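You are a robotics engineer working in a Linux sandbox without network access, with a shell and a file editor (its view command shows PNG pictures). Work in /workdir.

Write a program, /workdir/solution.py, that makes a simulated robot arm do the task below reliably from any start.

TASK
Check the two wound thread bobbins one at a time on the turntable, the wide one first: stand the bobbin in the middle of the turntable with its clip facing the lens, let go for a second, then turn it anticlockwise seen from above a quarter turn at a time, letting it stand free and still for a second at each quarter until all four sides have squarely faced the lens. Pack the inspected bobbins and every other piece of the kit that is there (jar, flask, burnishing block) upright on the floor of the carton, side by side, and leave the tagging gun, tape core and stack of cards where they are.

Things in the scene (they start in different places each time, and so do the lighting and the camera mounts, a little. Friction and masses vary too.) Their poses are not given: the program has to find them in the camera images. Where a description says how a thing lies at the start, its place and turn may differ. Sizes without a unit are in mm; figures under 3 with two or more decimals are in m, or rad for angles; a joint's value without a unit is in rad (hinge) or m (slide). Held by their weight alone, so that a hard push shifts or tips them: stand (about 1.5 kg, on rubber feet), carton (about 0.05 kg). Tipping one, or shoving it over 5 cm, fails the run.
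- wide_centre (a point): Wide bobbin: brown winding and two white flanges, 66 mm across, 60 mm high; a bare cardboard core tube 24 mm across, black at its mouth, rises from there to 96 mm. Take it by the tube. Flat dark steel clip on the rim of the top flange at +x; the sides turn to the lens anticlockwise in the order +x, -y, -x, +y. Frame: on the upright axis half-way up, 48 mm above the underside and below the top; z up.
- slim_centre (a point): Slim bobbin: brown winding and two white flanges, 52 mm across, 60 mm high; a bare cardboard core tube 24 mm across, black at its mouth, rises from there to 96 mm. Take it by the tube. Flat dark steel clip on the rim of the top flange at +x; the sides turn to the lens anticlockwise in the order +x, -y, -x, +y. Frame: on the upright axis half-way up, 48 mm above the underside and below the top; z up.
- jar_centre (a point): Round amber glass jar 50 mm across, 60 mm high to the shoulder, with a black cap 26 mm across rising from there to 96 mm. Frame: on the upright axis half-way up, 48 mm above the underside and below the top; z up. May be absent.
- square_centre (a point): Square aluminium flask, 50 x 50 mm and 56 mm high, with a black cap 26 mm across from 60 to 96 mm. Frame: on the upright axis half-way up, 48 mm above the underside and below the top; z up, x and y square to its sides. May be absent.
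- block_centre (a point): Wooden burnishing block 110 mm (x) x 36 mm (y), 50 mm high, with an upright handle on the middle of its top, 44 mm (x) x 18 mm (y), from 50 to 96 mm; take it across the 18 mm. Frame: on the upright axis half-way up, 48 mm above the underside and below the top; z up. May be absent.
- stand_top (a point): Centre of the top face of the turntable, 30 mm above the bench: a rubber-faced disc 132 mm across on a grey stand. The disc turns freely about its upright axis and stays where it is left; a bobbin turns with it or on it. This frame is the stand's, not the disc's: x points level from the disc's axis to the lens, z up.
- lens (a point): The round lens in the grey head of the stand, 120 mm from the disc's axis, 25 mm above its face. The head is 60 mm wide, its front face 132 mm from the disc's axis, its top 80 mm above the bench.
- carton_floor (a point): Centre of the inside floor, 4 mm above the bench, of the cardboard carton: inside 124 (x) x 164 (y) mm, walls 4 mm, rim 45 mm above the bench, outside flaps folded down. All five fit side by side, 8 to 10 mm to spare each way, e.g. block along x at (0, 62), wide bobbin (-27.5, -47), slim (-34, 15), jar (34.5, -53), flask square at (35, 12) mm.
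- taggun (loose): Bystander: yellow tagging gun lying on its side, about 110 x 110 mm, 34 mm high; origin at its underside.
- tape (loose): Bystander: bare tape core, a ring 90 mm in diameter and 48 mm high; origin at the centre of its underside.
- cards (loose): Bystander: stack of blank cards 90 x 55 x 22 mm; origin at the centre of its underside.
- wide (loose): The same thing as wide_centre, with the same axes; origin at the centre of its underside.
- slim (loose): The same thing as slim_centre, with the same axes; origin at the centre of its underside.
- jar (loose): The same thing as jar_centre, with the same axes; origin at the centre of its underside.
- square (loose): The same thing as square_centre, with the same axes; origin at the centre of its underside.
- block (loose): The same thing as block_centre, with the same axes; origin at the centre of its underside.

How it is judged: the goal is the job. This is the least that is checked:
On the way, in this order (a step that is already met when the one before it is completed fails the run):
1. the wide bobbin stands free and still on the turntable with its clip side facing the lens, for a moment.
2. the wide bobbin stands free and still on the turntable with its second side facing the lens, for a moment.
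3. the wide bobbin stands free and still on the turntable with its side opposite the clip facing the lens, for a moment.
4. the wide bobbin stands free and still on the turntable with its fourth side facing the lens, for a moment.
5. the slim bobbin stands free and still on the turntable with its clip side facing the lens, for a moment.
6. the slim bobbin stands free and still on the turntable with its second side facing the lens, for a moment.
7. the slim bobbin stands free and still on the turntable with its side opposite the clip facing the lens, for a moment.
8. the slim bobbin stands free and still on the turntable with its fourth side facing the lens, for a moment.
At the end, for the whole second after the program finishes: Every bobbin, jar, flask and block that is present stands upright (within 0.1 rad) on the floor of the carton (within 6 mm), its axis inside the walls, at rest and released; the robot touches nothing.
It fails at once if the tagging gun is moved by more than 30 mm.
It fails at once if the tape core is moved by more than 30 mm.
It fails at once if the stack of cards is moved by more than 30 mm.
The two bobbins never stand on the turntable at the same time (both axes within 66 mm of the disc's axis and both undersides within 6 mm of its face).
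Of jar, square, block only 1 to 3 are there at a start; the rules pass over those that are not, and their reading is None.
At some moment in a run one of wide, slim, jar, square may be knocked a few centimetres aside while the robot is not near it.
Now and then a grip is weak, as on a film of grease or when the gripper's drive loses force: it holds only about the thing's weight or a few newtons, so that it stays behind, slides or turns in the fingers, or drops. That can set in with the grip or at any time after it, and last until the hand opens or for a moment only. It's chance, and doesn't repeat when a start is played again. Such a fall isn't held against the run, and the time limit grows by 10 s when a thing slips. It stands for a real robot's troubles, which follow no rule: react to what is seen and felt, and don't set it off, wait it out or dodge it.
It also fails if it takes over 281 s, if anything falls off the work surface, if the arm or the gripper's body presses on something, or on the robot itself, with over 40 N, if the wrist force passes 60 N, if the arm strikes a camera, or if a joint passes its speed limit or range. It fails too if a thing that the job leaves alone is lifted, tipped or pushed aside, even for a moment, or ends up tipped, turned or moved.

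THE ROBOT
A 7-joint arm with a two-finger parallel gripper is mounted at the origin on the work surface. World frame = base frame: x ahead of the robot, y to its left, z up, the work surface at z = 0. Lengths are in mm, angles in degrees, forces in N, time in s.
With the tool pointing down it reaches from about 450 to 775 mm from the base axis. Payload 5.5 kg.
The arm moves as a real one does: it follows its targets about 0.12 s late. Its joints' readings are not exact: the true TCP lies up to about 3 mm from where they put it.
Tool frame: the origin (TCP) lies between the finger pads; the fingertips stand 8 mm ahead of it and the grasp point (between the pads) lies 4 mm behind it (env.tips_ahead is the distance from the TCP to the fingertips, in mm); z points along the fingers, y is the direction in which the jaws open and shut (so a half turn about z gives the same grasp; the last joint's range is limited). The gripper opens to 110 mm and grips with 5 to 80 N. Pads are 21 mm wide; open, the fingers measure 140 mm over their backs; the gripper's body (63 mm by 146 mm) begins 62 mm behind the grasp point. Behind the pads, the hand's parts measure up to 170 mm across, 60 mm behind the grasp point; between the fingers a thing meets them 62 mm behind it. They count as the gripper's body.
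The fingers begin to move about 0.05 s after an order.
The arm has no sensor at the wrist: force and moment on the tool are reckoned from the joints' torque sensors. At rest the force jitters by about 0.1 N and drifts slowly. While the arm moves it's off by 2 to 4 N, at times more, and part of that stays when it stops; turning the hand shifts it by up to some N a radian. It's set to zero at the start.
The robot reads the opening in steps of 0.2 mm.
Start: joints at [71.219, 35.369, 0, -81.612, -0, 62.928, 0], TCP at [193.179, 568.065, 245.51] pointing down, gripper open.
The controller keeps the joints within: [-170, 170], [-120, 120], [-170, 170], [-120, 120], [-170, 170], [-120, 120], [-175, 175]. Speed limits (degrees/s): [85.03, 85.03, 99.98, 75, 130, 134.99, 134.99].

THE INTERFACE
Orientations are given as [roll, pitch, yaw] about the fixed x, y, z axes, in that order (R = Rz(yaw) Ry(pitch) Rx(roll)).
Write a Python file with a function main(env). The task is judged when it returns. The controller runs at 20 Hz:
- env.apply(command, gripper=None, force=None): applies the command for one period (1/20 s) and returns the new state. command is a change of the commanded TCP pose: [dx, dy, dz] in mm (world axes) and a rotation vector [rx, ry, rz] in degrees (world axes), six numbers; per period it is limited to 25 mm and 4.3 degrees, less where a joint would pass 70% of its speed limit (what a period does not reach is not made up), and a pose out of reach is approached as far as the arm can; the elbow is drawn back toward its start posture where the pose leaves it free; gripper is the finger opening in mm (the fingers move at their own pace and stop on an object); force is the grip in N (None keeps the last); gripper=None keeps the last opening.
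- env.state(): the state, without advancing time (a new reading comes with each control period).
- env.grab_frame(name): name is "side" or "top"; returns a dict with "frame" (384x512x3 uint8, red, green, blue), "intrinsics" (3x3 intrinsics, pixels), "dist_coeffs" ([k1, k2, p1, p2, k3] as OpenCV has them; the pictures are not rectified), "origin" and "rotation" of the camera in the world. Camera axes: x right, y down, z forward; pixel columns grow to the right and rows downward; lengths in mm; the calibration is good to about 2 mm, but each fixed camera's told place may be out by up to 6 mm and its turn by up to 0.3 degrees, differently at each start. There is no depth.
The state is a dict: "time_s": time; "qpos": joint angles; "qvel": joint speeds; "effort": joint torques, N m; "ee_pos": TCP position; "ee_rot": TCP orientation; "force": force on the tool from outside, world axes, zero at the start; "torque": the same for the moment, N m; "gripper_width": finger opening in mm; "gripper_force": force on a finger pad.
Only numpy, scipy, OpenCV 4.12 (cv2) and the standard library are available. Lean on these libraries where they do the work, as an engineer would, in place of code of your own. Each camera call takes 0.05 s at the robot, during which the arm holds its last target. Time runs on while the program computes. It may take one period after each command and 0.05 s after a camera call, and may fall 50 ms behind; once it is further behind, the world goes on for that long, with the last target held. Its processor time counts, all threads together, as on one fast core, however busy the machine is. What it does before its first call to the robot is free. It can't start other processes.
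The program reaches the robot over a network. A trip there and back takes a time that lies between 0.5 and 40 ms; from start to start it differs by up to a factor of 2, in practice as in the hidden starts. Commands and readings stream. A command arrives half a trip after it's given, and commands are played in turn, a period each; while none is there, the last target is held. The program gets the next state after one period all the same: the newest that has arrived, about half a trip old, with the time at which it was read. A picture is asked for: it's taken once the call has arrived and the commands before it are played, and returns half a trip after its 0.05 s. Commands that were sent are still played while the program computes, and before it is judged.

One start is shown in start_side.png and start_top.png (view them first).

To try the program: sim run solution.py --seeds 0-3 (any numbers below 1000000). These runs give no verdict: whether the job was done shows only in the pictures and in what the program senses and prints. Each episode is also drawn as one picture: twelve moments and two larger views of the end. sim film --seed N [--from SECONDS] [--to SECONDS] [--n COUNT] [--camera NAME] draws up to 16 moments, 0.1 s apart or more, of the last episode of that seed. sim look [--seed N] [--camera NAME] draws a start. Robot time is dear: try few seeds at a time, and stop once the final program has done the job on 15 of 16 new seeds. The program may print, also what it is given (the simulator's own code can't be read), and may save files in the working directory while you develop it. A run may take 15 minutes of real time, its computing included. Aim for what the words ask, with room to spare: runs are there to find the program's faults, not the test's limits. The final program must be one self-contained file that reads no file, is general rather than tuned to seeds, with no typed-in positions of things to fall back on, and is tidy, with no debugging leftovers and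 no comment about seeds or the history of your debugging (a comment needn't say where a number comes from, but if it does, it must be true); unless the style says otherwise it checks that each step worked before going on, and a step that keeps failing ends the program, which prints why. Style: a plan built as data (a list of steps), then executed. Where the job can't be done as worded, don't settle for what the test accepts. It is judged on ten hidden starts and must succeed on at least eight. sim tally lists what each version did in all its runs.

View /workdir/start_side.png

View /workdir/start_top.png

```bash
cd /workdir; ls -la; sim --help; sim run --help; sim look --help; sim film --help; python3 -V; nproc
```

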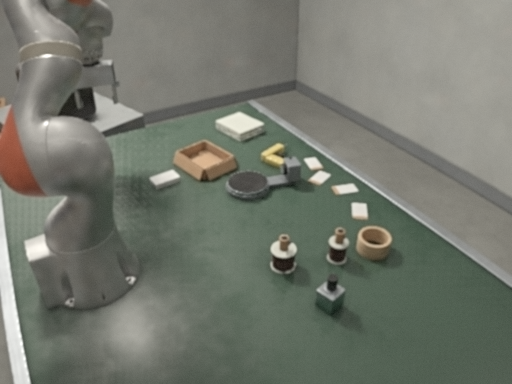

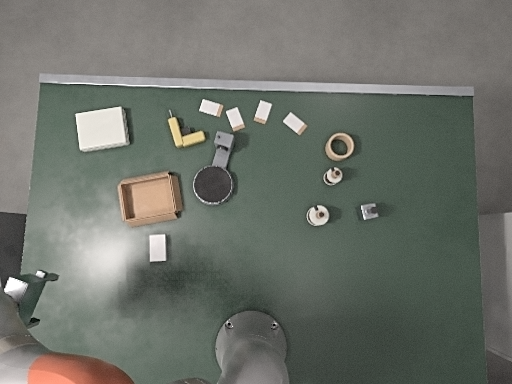

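```text
total 500
drwxr-xr-x  3 agent agent   4096 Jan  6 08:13 .
drwxr-xr-x 23 root  root    4096 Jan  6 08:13 ..
drwxr-xr-x  2 agent agent   4096 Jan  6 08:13 pics
-rw-r--r--  1 agent agent 237531 Jan  1  1970 start_side.png
-rw-r--r--  1 agent agent 260166 Jan  1  1970 start_top.png
usage: sim [-h] {run,look,film,tally} ...

positional arguments:
  {run,look,film,tally}

options:
  -h, --help            show this help message and exit
usage: sim run [-h] [--seeds SEEDS] [--film] program

positional arguments:
  program

options:
  -h, --help     show this help message and exit
  --seeds SEEDS
  --film
usage: sim look [-h] [--seed SEED] [--camera CAMERA]

options:
  -h, --help       show this help message and exit
  --seed SEED
  --camera CAMERA
usage: sim film [-h] [--seed SEED] [--from START] [--to STOP] [--n N]
                [--camera CAMERA]

options:
  -h, --help       show this help message and exit
  --seed SEED
  --from START
  --to STOP
  --n N
  --camera CAMERA
Python 3.13.15
4
```

```bash
cd /workdir; for s in 0 1 2; do sim look --seed $s; done; ls -la pics; sim tally; python3 -c "import cv2,scipy,numpy;print(cv2.__version__,scipy.__version__,numpy.__version__)"; pip list 2>/dev/null
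```

```text
picture: /workdir/pics/look_1.png
picture: /workdir/pics/look_2.png
picture: /workdir/pics/look_3.png
total 712
drwxr-xr-x 2 agent agent   4096 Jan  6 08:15 .
drwxr-xr-x 3 agent agent   4096 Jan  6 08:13 ..
-rw-r--r-- 1 agent agent 238132 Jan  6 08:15 look_1.png
-rw-r--r-- 1 agent agent 231271 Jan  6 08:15 look_2.png
-rw-r--r-- 1 agent agent 242756 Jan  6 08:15 look_3.png
no runs yet
4.12.0 1.16.1 2.3.5
```

```bash
cd /workdir; mkdir -p data; cat > probe.py <<'E'
import numpy as np, pickle, time, os
def main(env):
    s=env.state(); print(s, env.tips_ahead)
    out={'state':s,'top':[],'side':[]}
    for i in range(4):
        for c in ('top','side'):
            out[c].append(env.grab_frame(c))
    for c in ('top','side'):
        print({k:v for k,v in out[c][0].items() if k!='frame'})
    print(env.state()['time_s'])
    pickle.dump(out,open('data/p_%d.pkl'%time.time_ns(),'wb'))
E
sim run probe.py --seeds 0-1; ls data pics
```

View /workdir/pics/look_2.png

```text
seed 0: ran (1.89 s)
  peaks (forces smoothed over 0.04 s; joint_speed as a share of its limit): {'wrist_N': 0.03, 'joint_speed': 0.0}
  printed:
    {'time_s': 0.0, 'qpos': array([ 7.12183601e+01,  3.53685322e+01,  5.63686484e-04, -8.16119657e+01,
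           -7.98815349e-06,  6.29272335e+01,  5.59490905e-04]), 'qvel': array([-0.04056941, -0.02380955, -0.04663927, -0.03992351,  0.03612569,
            0.03574192, -0.00981075]), 'effort': array([-2.68828584e-02, -6.02299111e+01, -5.05503409e-01,  2.46729402e+01,
           -6.40207169e-01,  1.45691785e-02,  2.32902653e-02]), 'ee_pos': array([193.17808119, 568.07036465, 245.51272446]), 'ee_rot': array([ 1.79999680e+02,  9.22685880e-02, -1.08781737e+02]), 'force': array([0., 0., 0.]), 'torque': array([-0.00292537, -0.00189223, -0.00440021]), 'gripper_force': 0.0, 'gripper_width': 110.594} 8.0
    {'intrinsics': array([[333.51616454,   0.        , 256.61099467],
           [  0.        , 333.51616454, 197.12465529],
           [  0.        ,   0.        ,   1.        ]]), 'dist_coeffs': array([0.01798769, 0.        , 0.        , 0.        , 0.        ]), 'origin': array([ 355.42946127,   -1.67074943, 1192.39666165]), 'rotation': array([-1.71472470e+02, -1.05457358e-01, -9.04193650e+01])}
    {'intrinsics': array([[431.91558683,   0.        , 257.61068817],
           [  0.        , 431.91558683, 196.51422165],
           [  0.        ,   0.        ,   1.        ]]), 'dist_coeffs': array([-0.15839164,  0.        ,  0.        ,  0.        ,  0.        ]), 'origin': array([ -41.32093569, -912.6968665 ,  768.31531588]), 'rotation': array([-123.41344288,   -0.41724605,  -31.71735008])}
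    0.5833
seed 1: ran (1.86 s)
  peaks (forces smoothed over 0.04 s; joint_speed as a share of its limit): {'wrist_N': 0.03, 'joint_speed': 0.0}
  printed:
    {'time_s': 0.0, 'qpos': array([ 7.12187165e+01,  3.53688588e+01,  6.66660265e-05, -8.16123205e+01,
            9.26882364e-05,  6.29281761e+01, -1.44944119e-04]), 'qvel': array([-0.03451134, -0.00842421,  0.03240012, -0.00408422,  0.04132598,
            0.00429577,  0.00205813]), 'effort': array([-2.34786395e-02, -6.02045805e+01, -4.93326056e-01,  2.47030935e+01,
           -6.17642972e-01,  2.42979118e-02,  2.28936559e-02]), 'ee_pos': array([193.17612177, 568.06256543, 245.50708703]), 'ee_rot': array([ 1.79999879e+02,  9.06445476e-02, -1.08781126e+02]), 'force': array([0., 0., 0.]), 'torque': array([ 0.00434218, -0.0099347 ,  0.00293928]), 'gripper_force': 0.0, 'gripper_width': 110.594} 8.0
    {'intrinsics': array([[333.51616454,   0.        , 256.61099467],
           [  0.        , 333.51616454, 197.12465529],
           [  0.        ,   0.        ,   1.        ]]), 'dist_coeffs': array([0.01798769, 0.        , 0.        , 0.        , 0.        ]), 'origin': array([ 337.92343889,    8.90179883, 1213.4560599 ]), 'rotation': array([-170.96987516,    0.22458695,  -91.14301651])}
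    {'intrinsics': array([[431.91558683,   0.        , 257.61068817],
           [  0.        , 431.91558683, 196.51422165],
           [  0.        ,   0.        ,   1.        ]]), 'dist_coeffs': array([-0.15839164,  0.        ,  0.        ,  0.        ,  0.        ]), 'origin': array([ -41.75423904, -898.36795947,  782.73366287]), 'rotation': array([-124.09540772,    1.29301955,  -32.86485542])}
    0.55
2 run
data:
p_1799223323345220681.pkl
p_1799223323422415746.pkl

pics:
look_1.png
look_2.png
look_3.png
```

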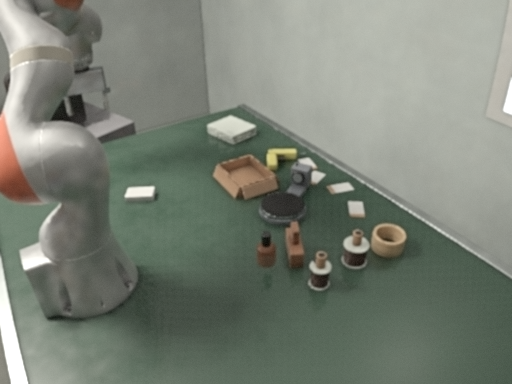

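```bash
cd /workdir; rm data/*; cat > probe.py <<'E'
import numpy as np, pickle, time, os
def main(env):
    s=env.state()
    out={'state':s,'top':[],'side':[]}
    for i in range(4):
        for c in ('top','side'):
            out[c].append(env.grab_frame(c))
    n='data/p_%d.pkl'%int.from_bytes(os.urandom(4),'little')
    print('FILE',n)
    pickle.dump(out,open(n,'wb'))
E
sim run probe.py --seeds 0-23 > log.txt; python3 - <<'E'
import re,os
t=open('/workdir/log.txt').read()
for s,f in re.findall(r'seed (\d+):.*?FILE (\S+)',t,re.S): os.rename('/workdir/'+f,'/workdir/data/s%02d.pkl'%int(s))
import pickle,cv2,numpy as np
for cam in ('top','side'):
  for k in range(2):
    ims=[]
    for i in range(12*k,12*k+12):
        d=pickle.load(open('/workdir/data/s%02d.pkl'%i,'rb'))
        im=np.mean([f['frame'] for f in d[cam]],0).astype(np.uint8)
        im=im[70:290,70:440] if cam=='top' else im[110:330,100:470]
        ims.append(cv2.resize(im,None,fx=1.6,fy=1.6,interpolation=cv2.INTER_CUBIC))
    cv2.imwrite('/workdir/pics/m_%s%d.png'%(cam,k),np.vstack([np.hstack(ims[3*r:3*r+3]) for r in range(4)])[...,::-1])
E
tail -5 log.txt
```

View /workdir/pics/m_top0.png

View /workdir/pics/m_top1.png

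View /workdir/pics/m_side0.png

```text
seed 23: ran (1.84 s)
  peaks (forces smoothed over 0.04 s; joint_speed as a share of its limit): {'wrist_N': 0.03, 'joint_speed': 0.0}
  printed:
    FILE data/p_2788106355.pkl
24 run
```

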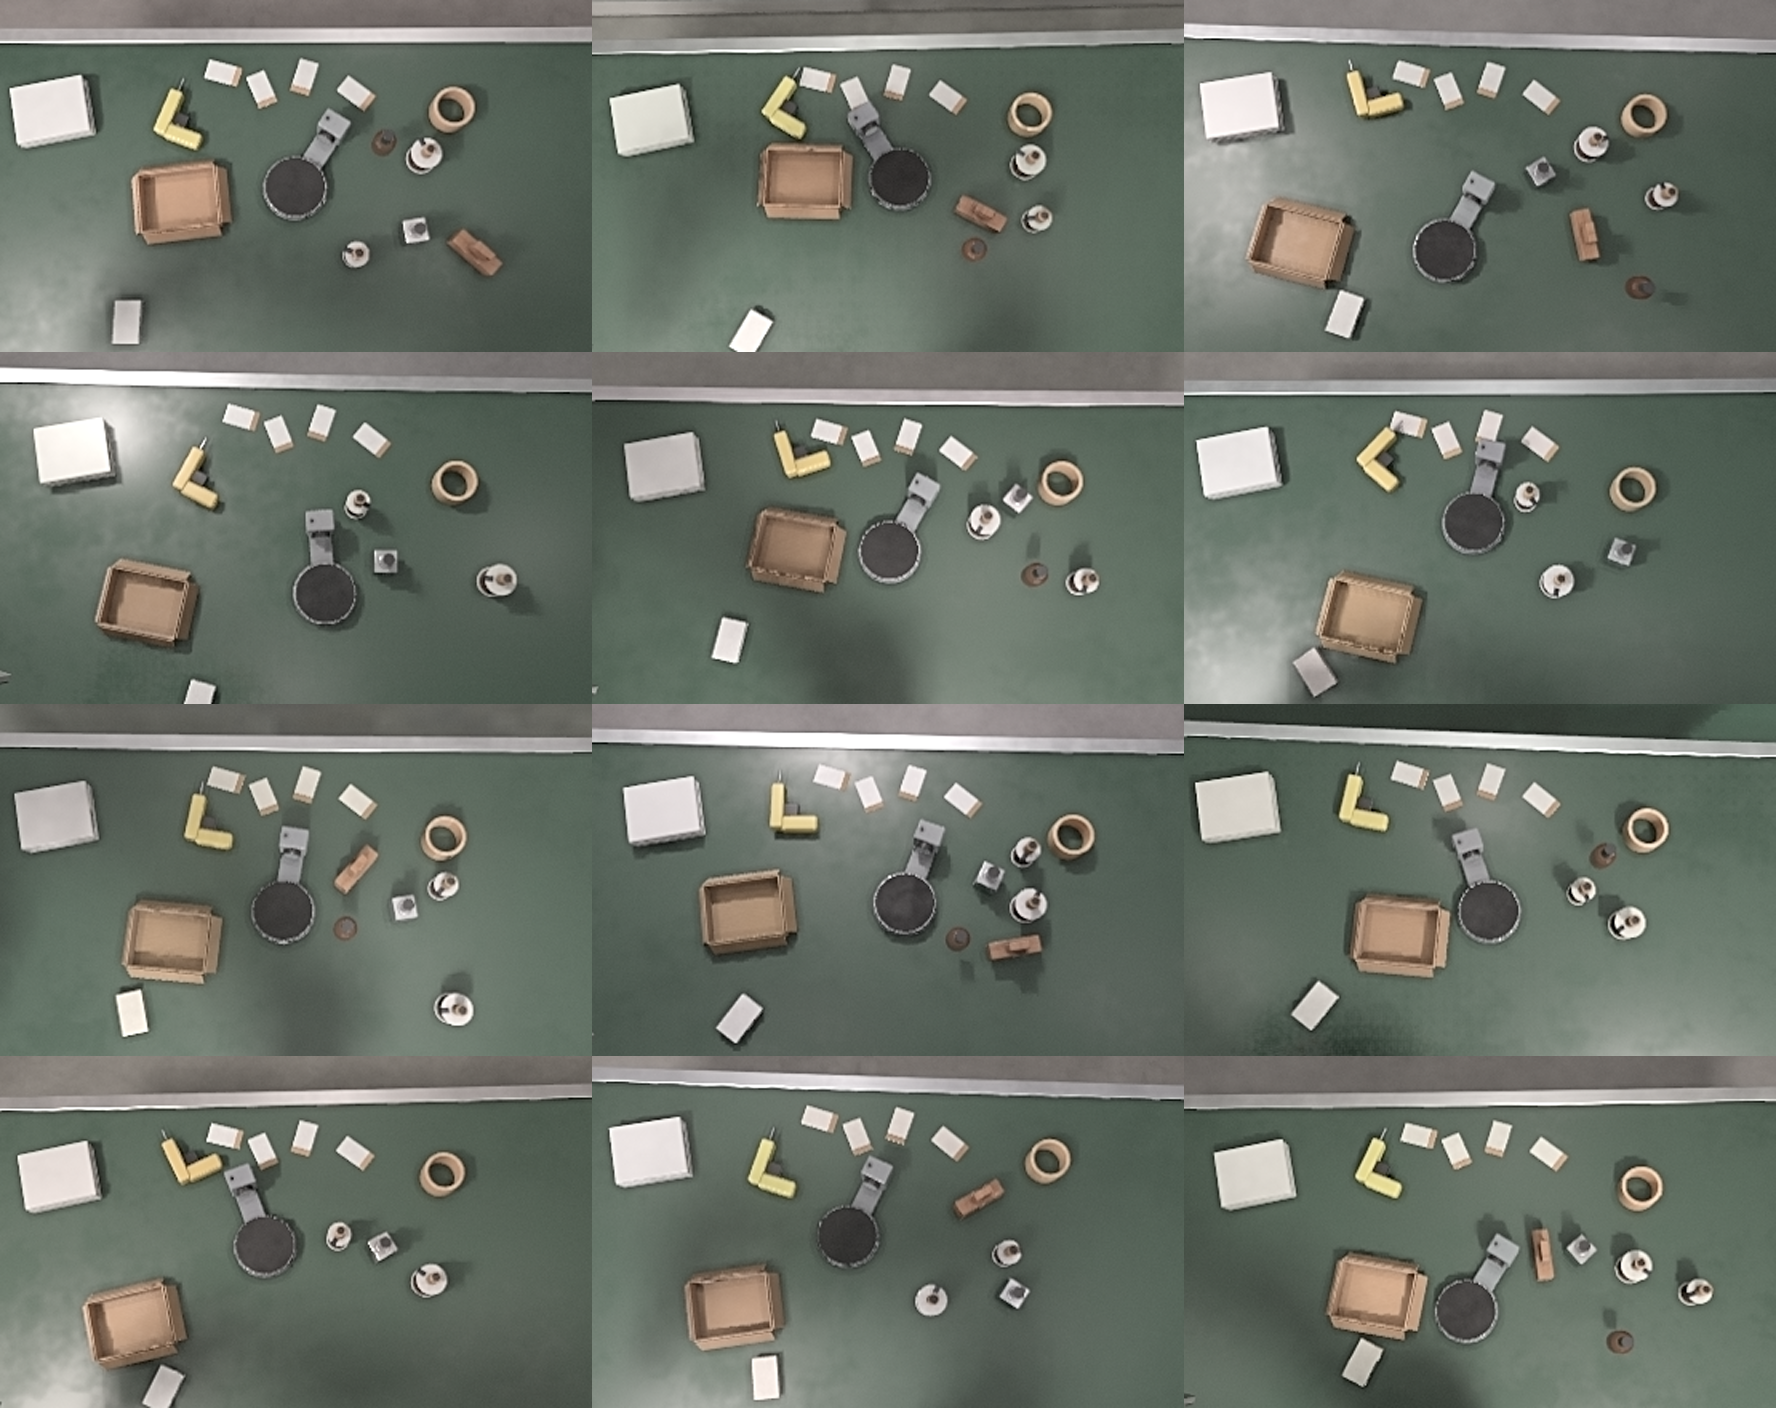

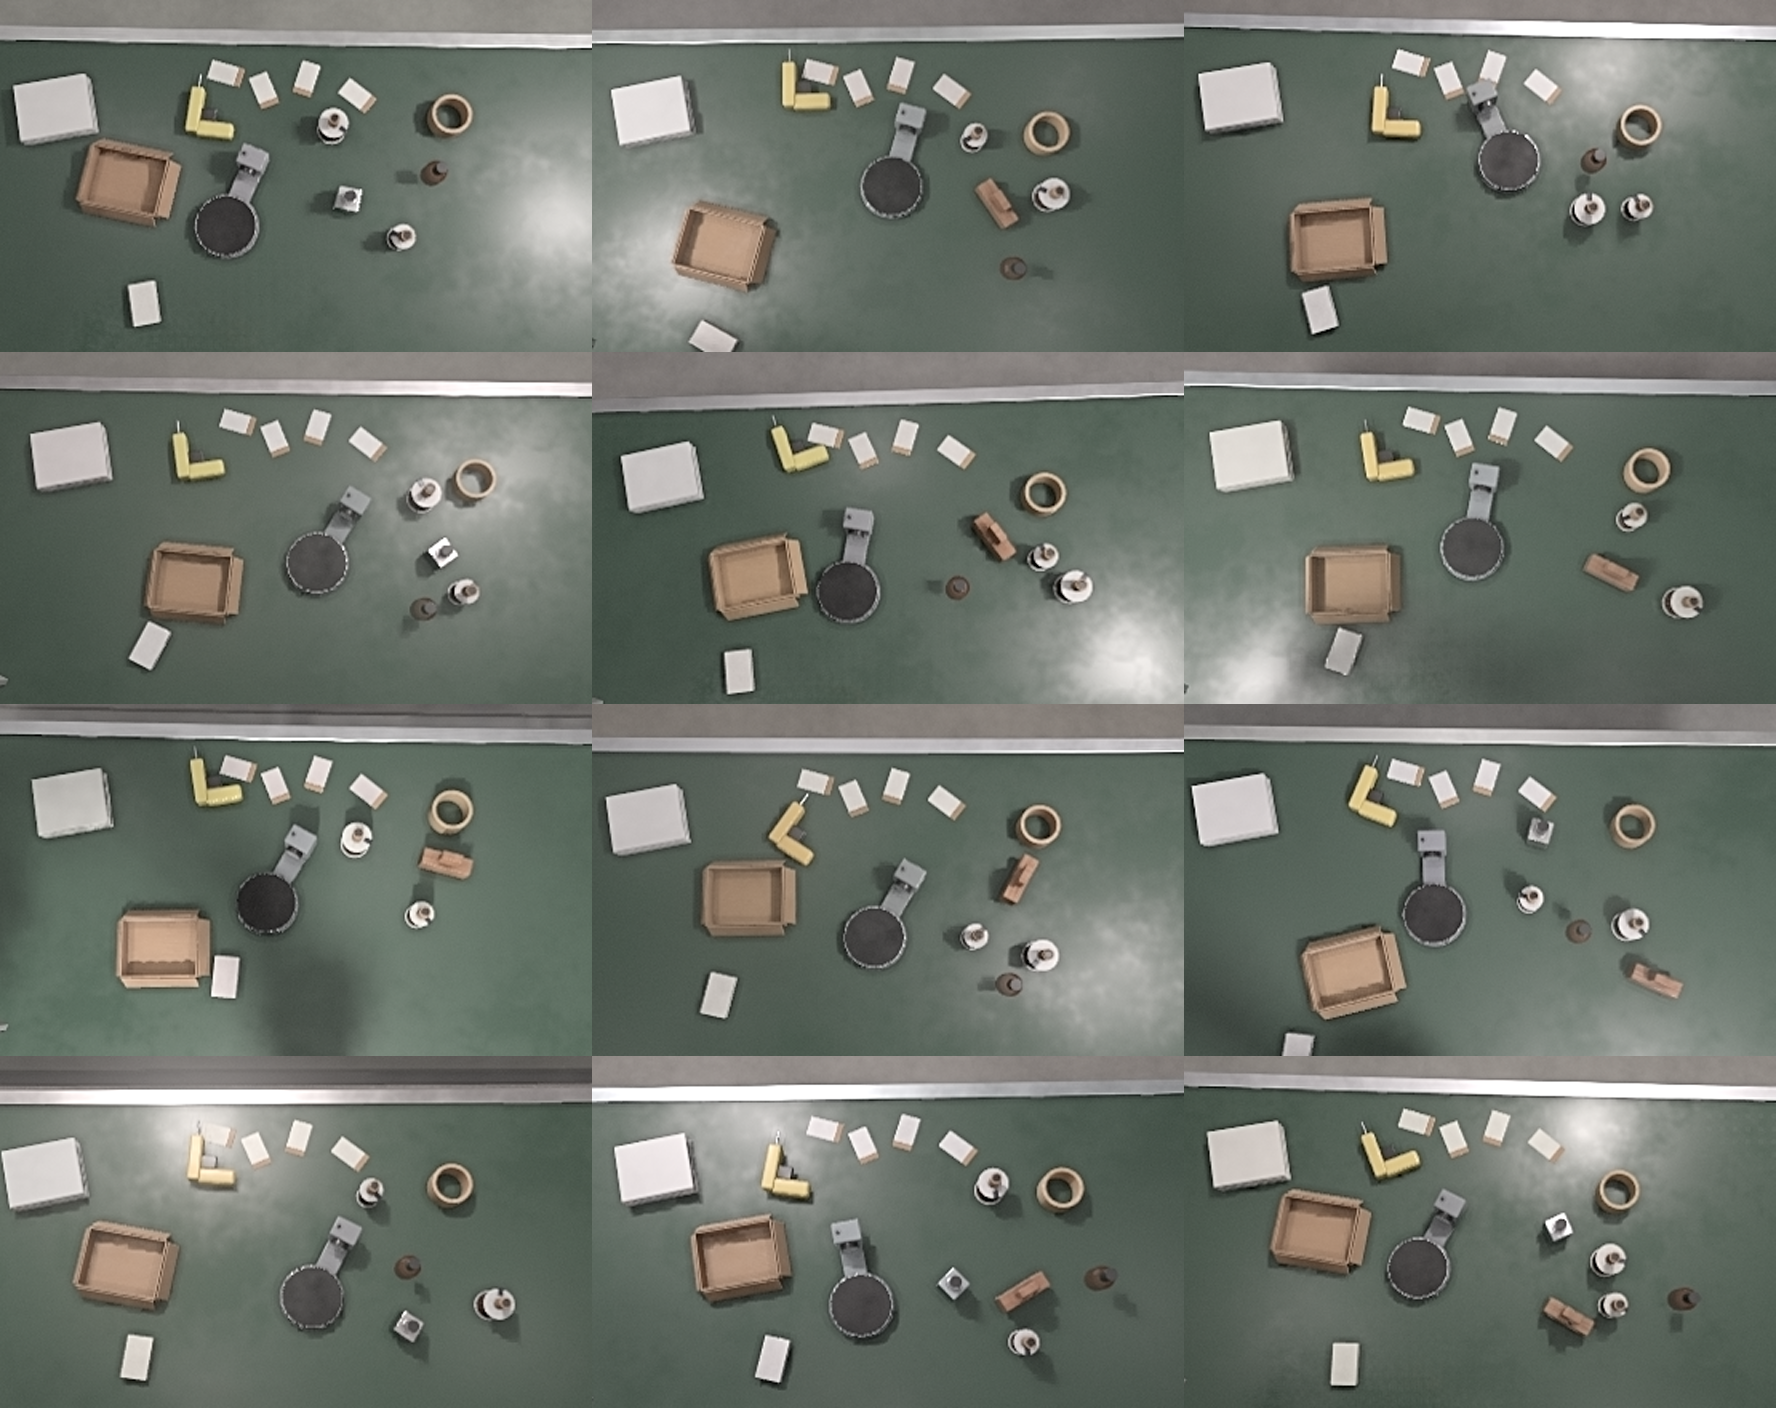

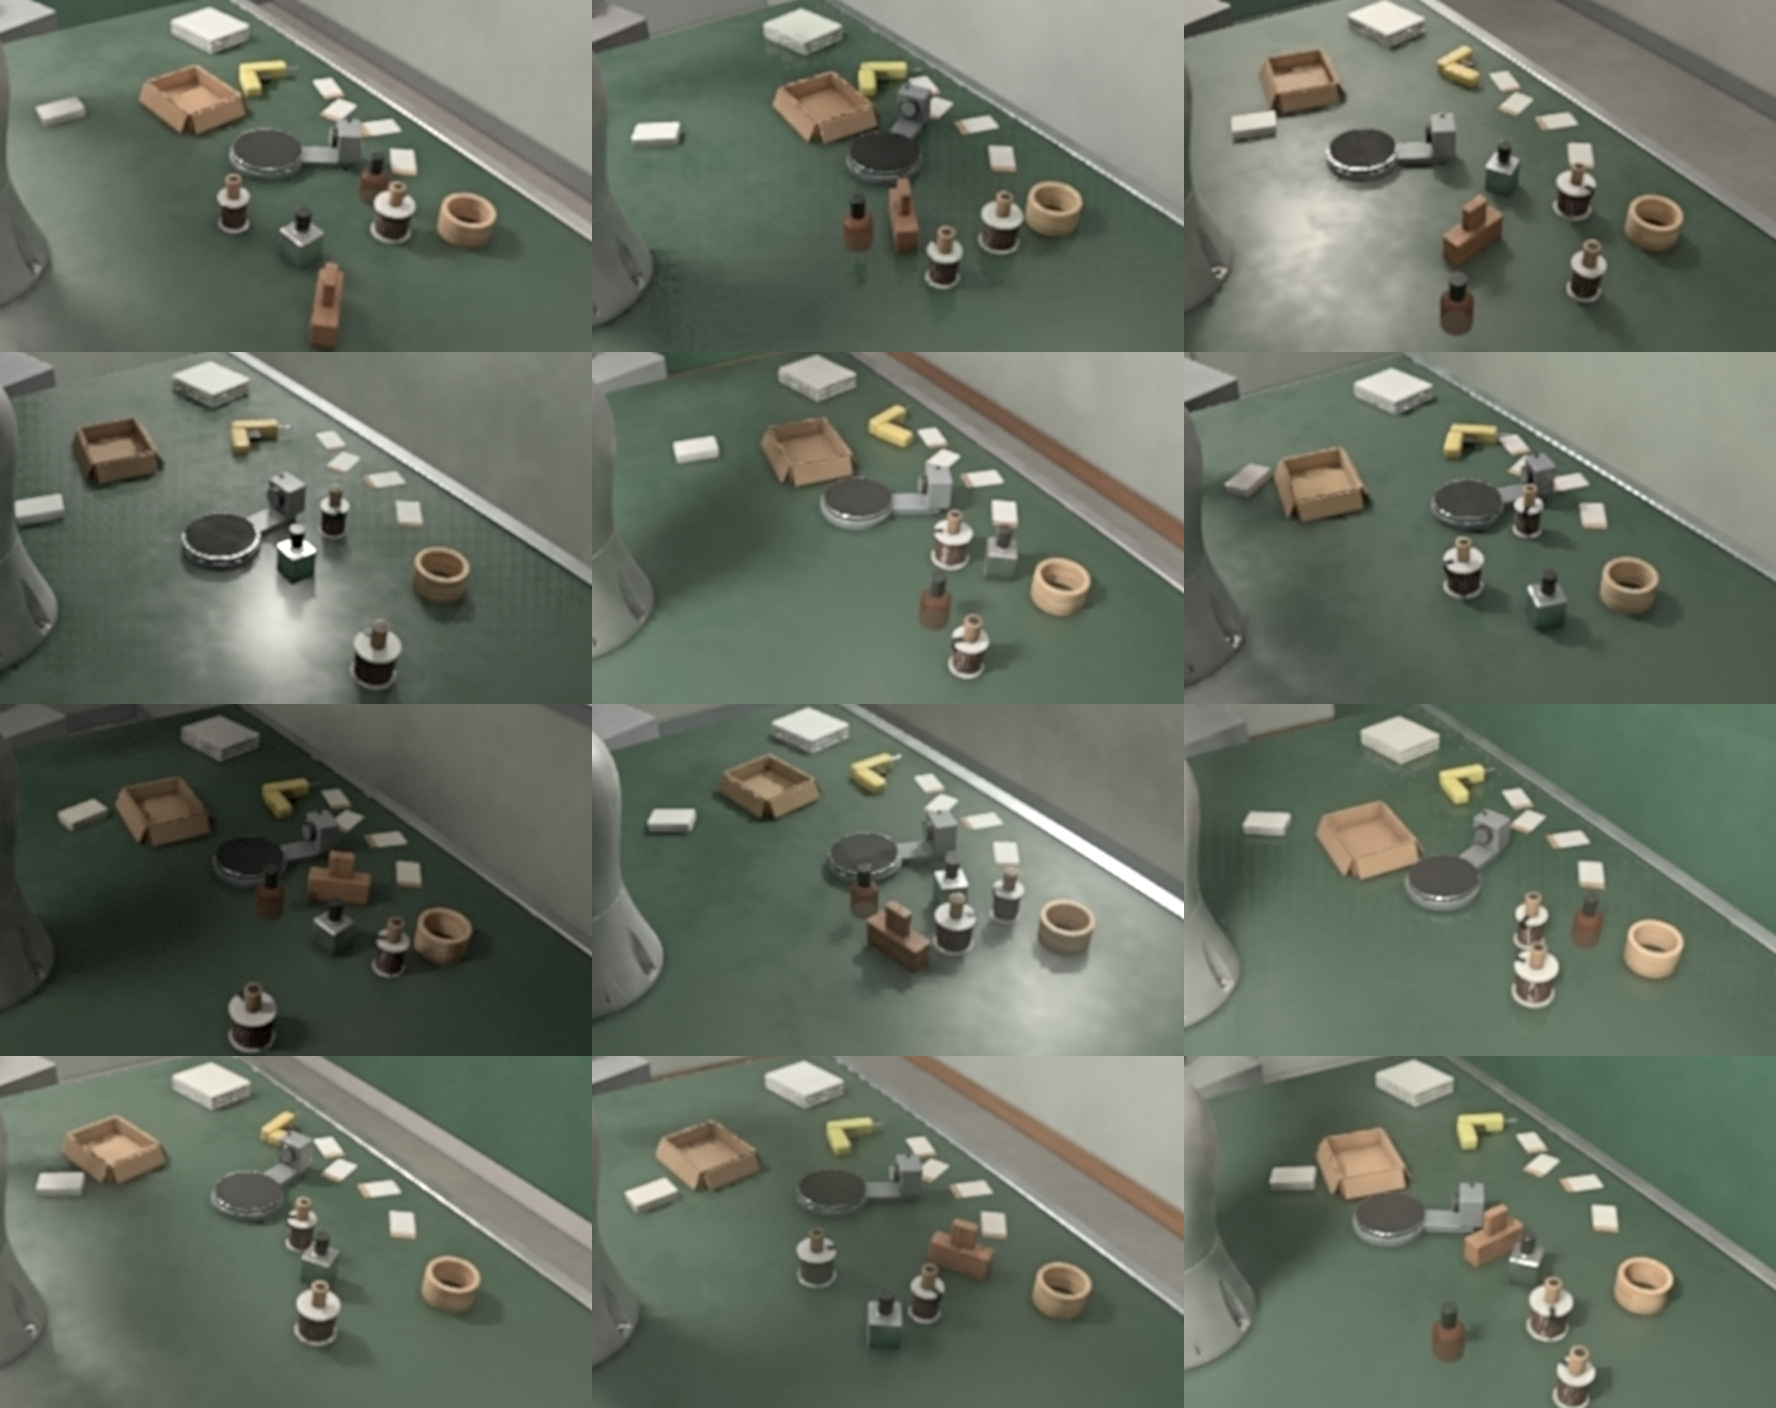

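```bash
cd /workdir; cat > util.py <<'E'
import pickle,cv2,numpy as np
def load(i): return pickle.load(open('/workdir/data/s%02d.pkl'%i,'rb'))
def avg(d,cam): return np.mean([f['frame'] for f in d[cam]],0)
def save(n,im): cv2.imwrite('/workdir/pics/'+n+'.png',np.clip(im,0,255).astype(np.uint8)[...,::-1])
def up(im,k): return cv2.resize(im.astype(np.float32),None,fx=k,fy=k,interpolation=cv2.INTER_CUBIC)
E
python3 - <<'E'
from util import *
d=load(7); 
a=up(avg(d,'top')[130:250,125:395],6.5); b=up(avg(d,'side')[135:290,170:440],6.5)
save('z',np.vstack([a,b]))
d=load(4)
a=up(d['top'][0]['frame'][130:250,150:420],6.5); b=up(d['side'][0]['frame'][140:320,170:440],6.5)
save('z2',np.vstack([a,b]))
for c in ('top','side'):
    f=np.array([x['frame'] for x in d[c]],float); print(f.std(0,ddof=1).mean(), f.mean((1,2,3)))
E
```

View /workdir/pics/z.png

View /workdir/pics/z2.png

```text
2.029601431378459 [111.71383837 111.71363831 111.71032884 111.71181912]
1.253152241147722 [123.74533081 123.74571228 123.74326748 123.74496799]
```

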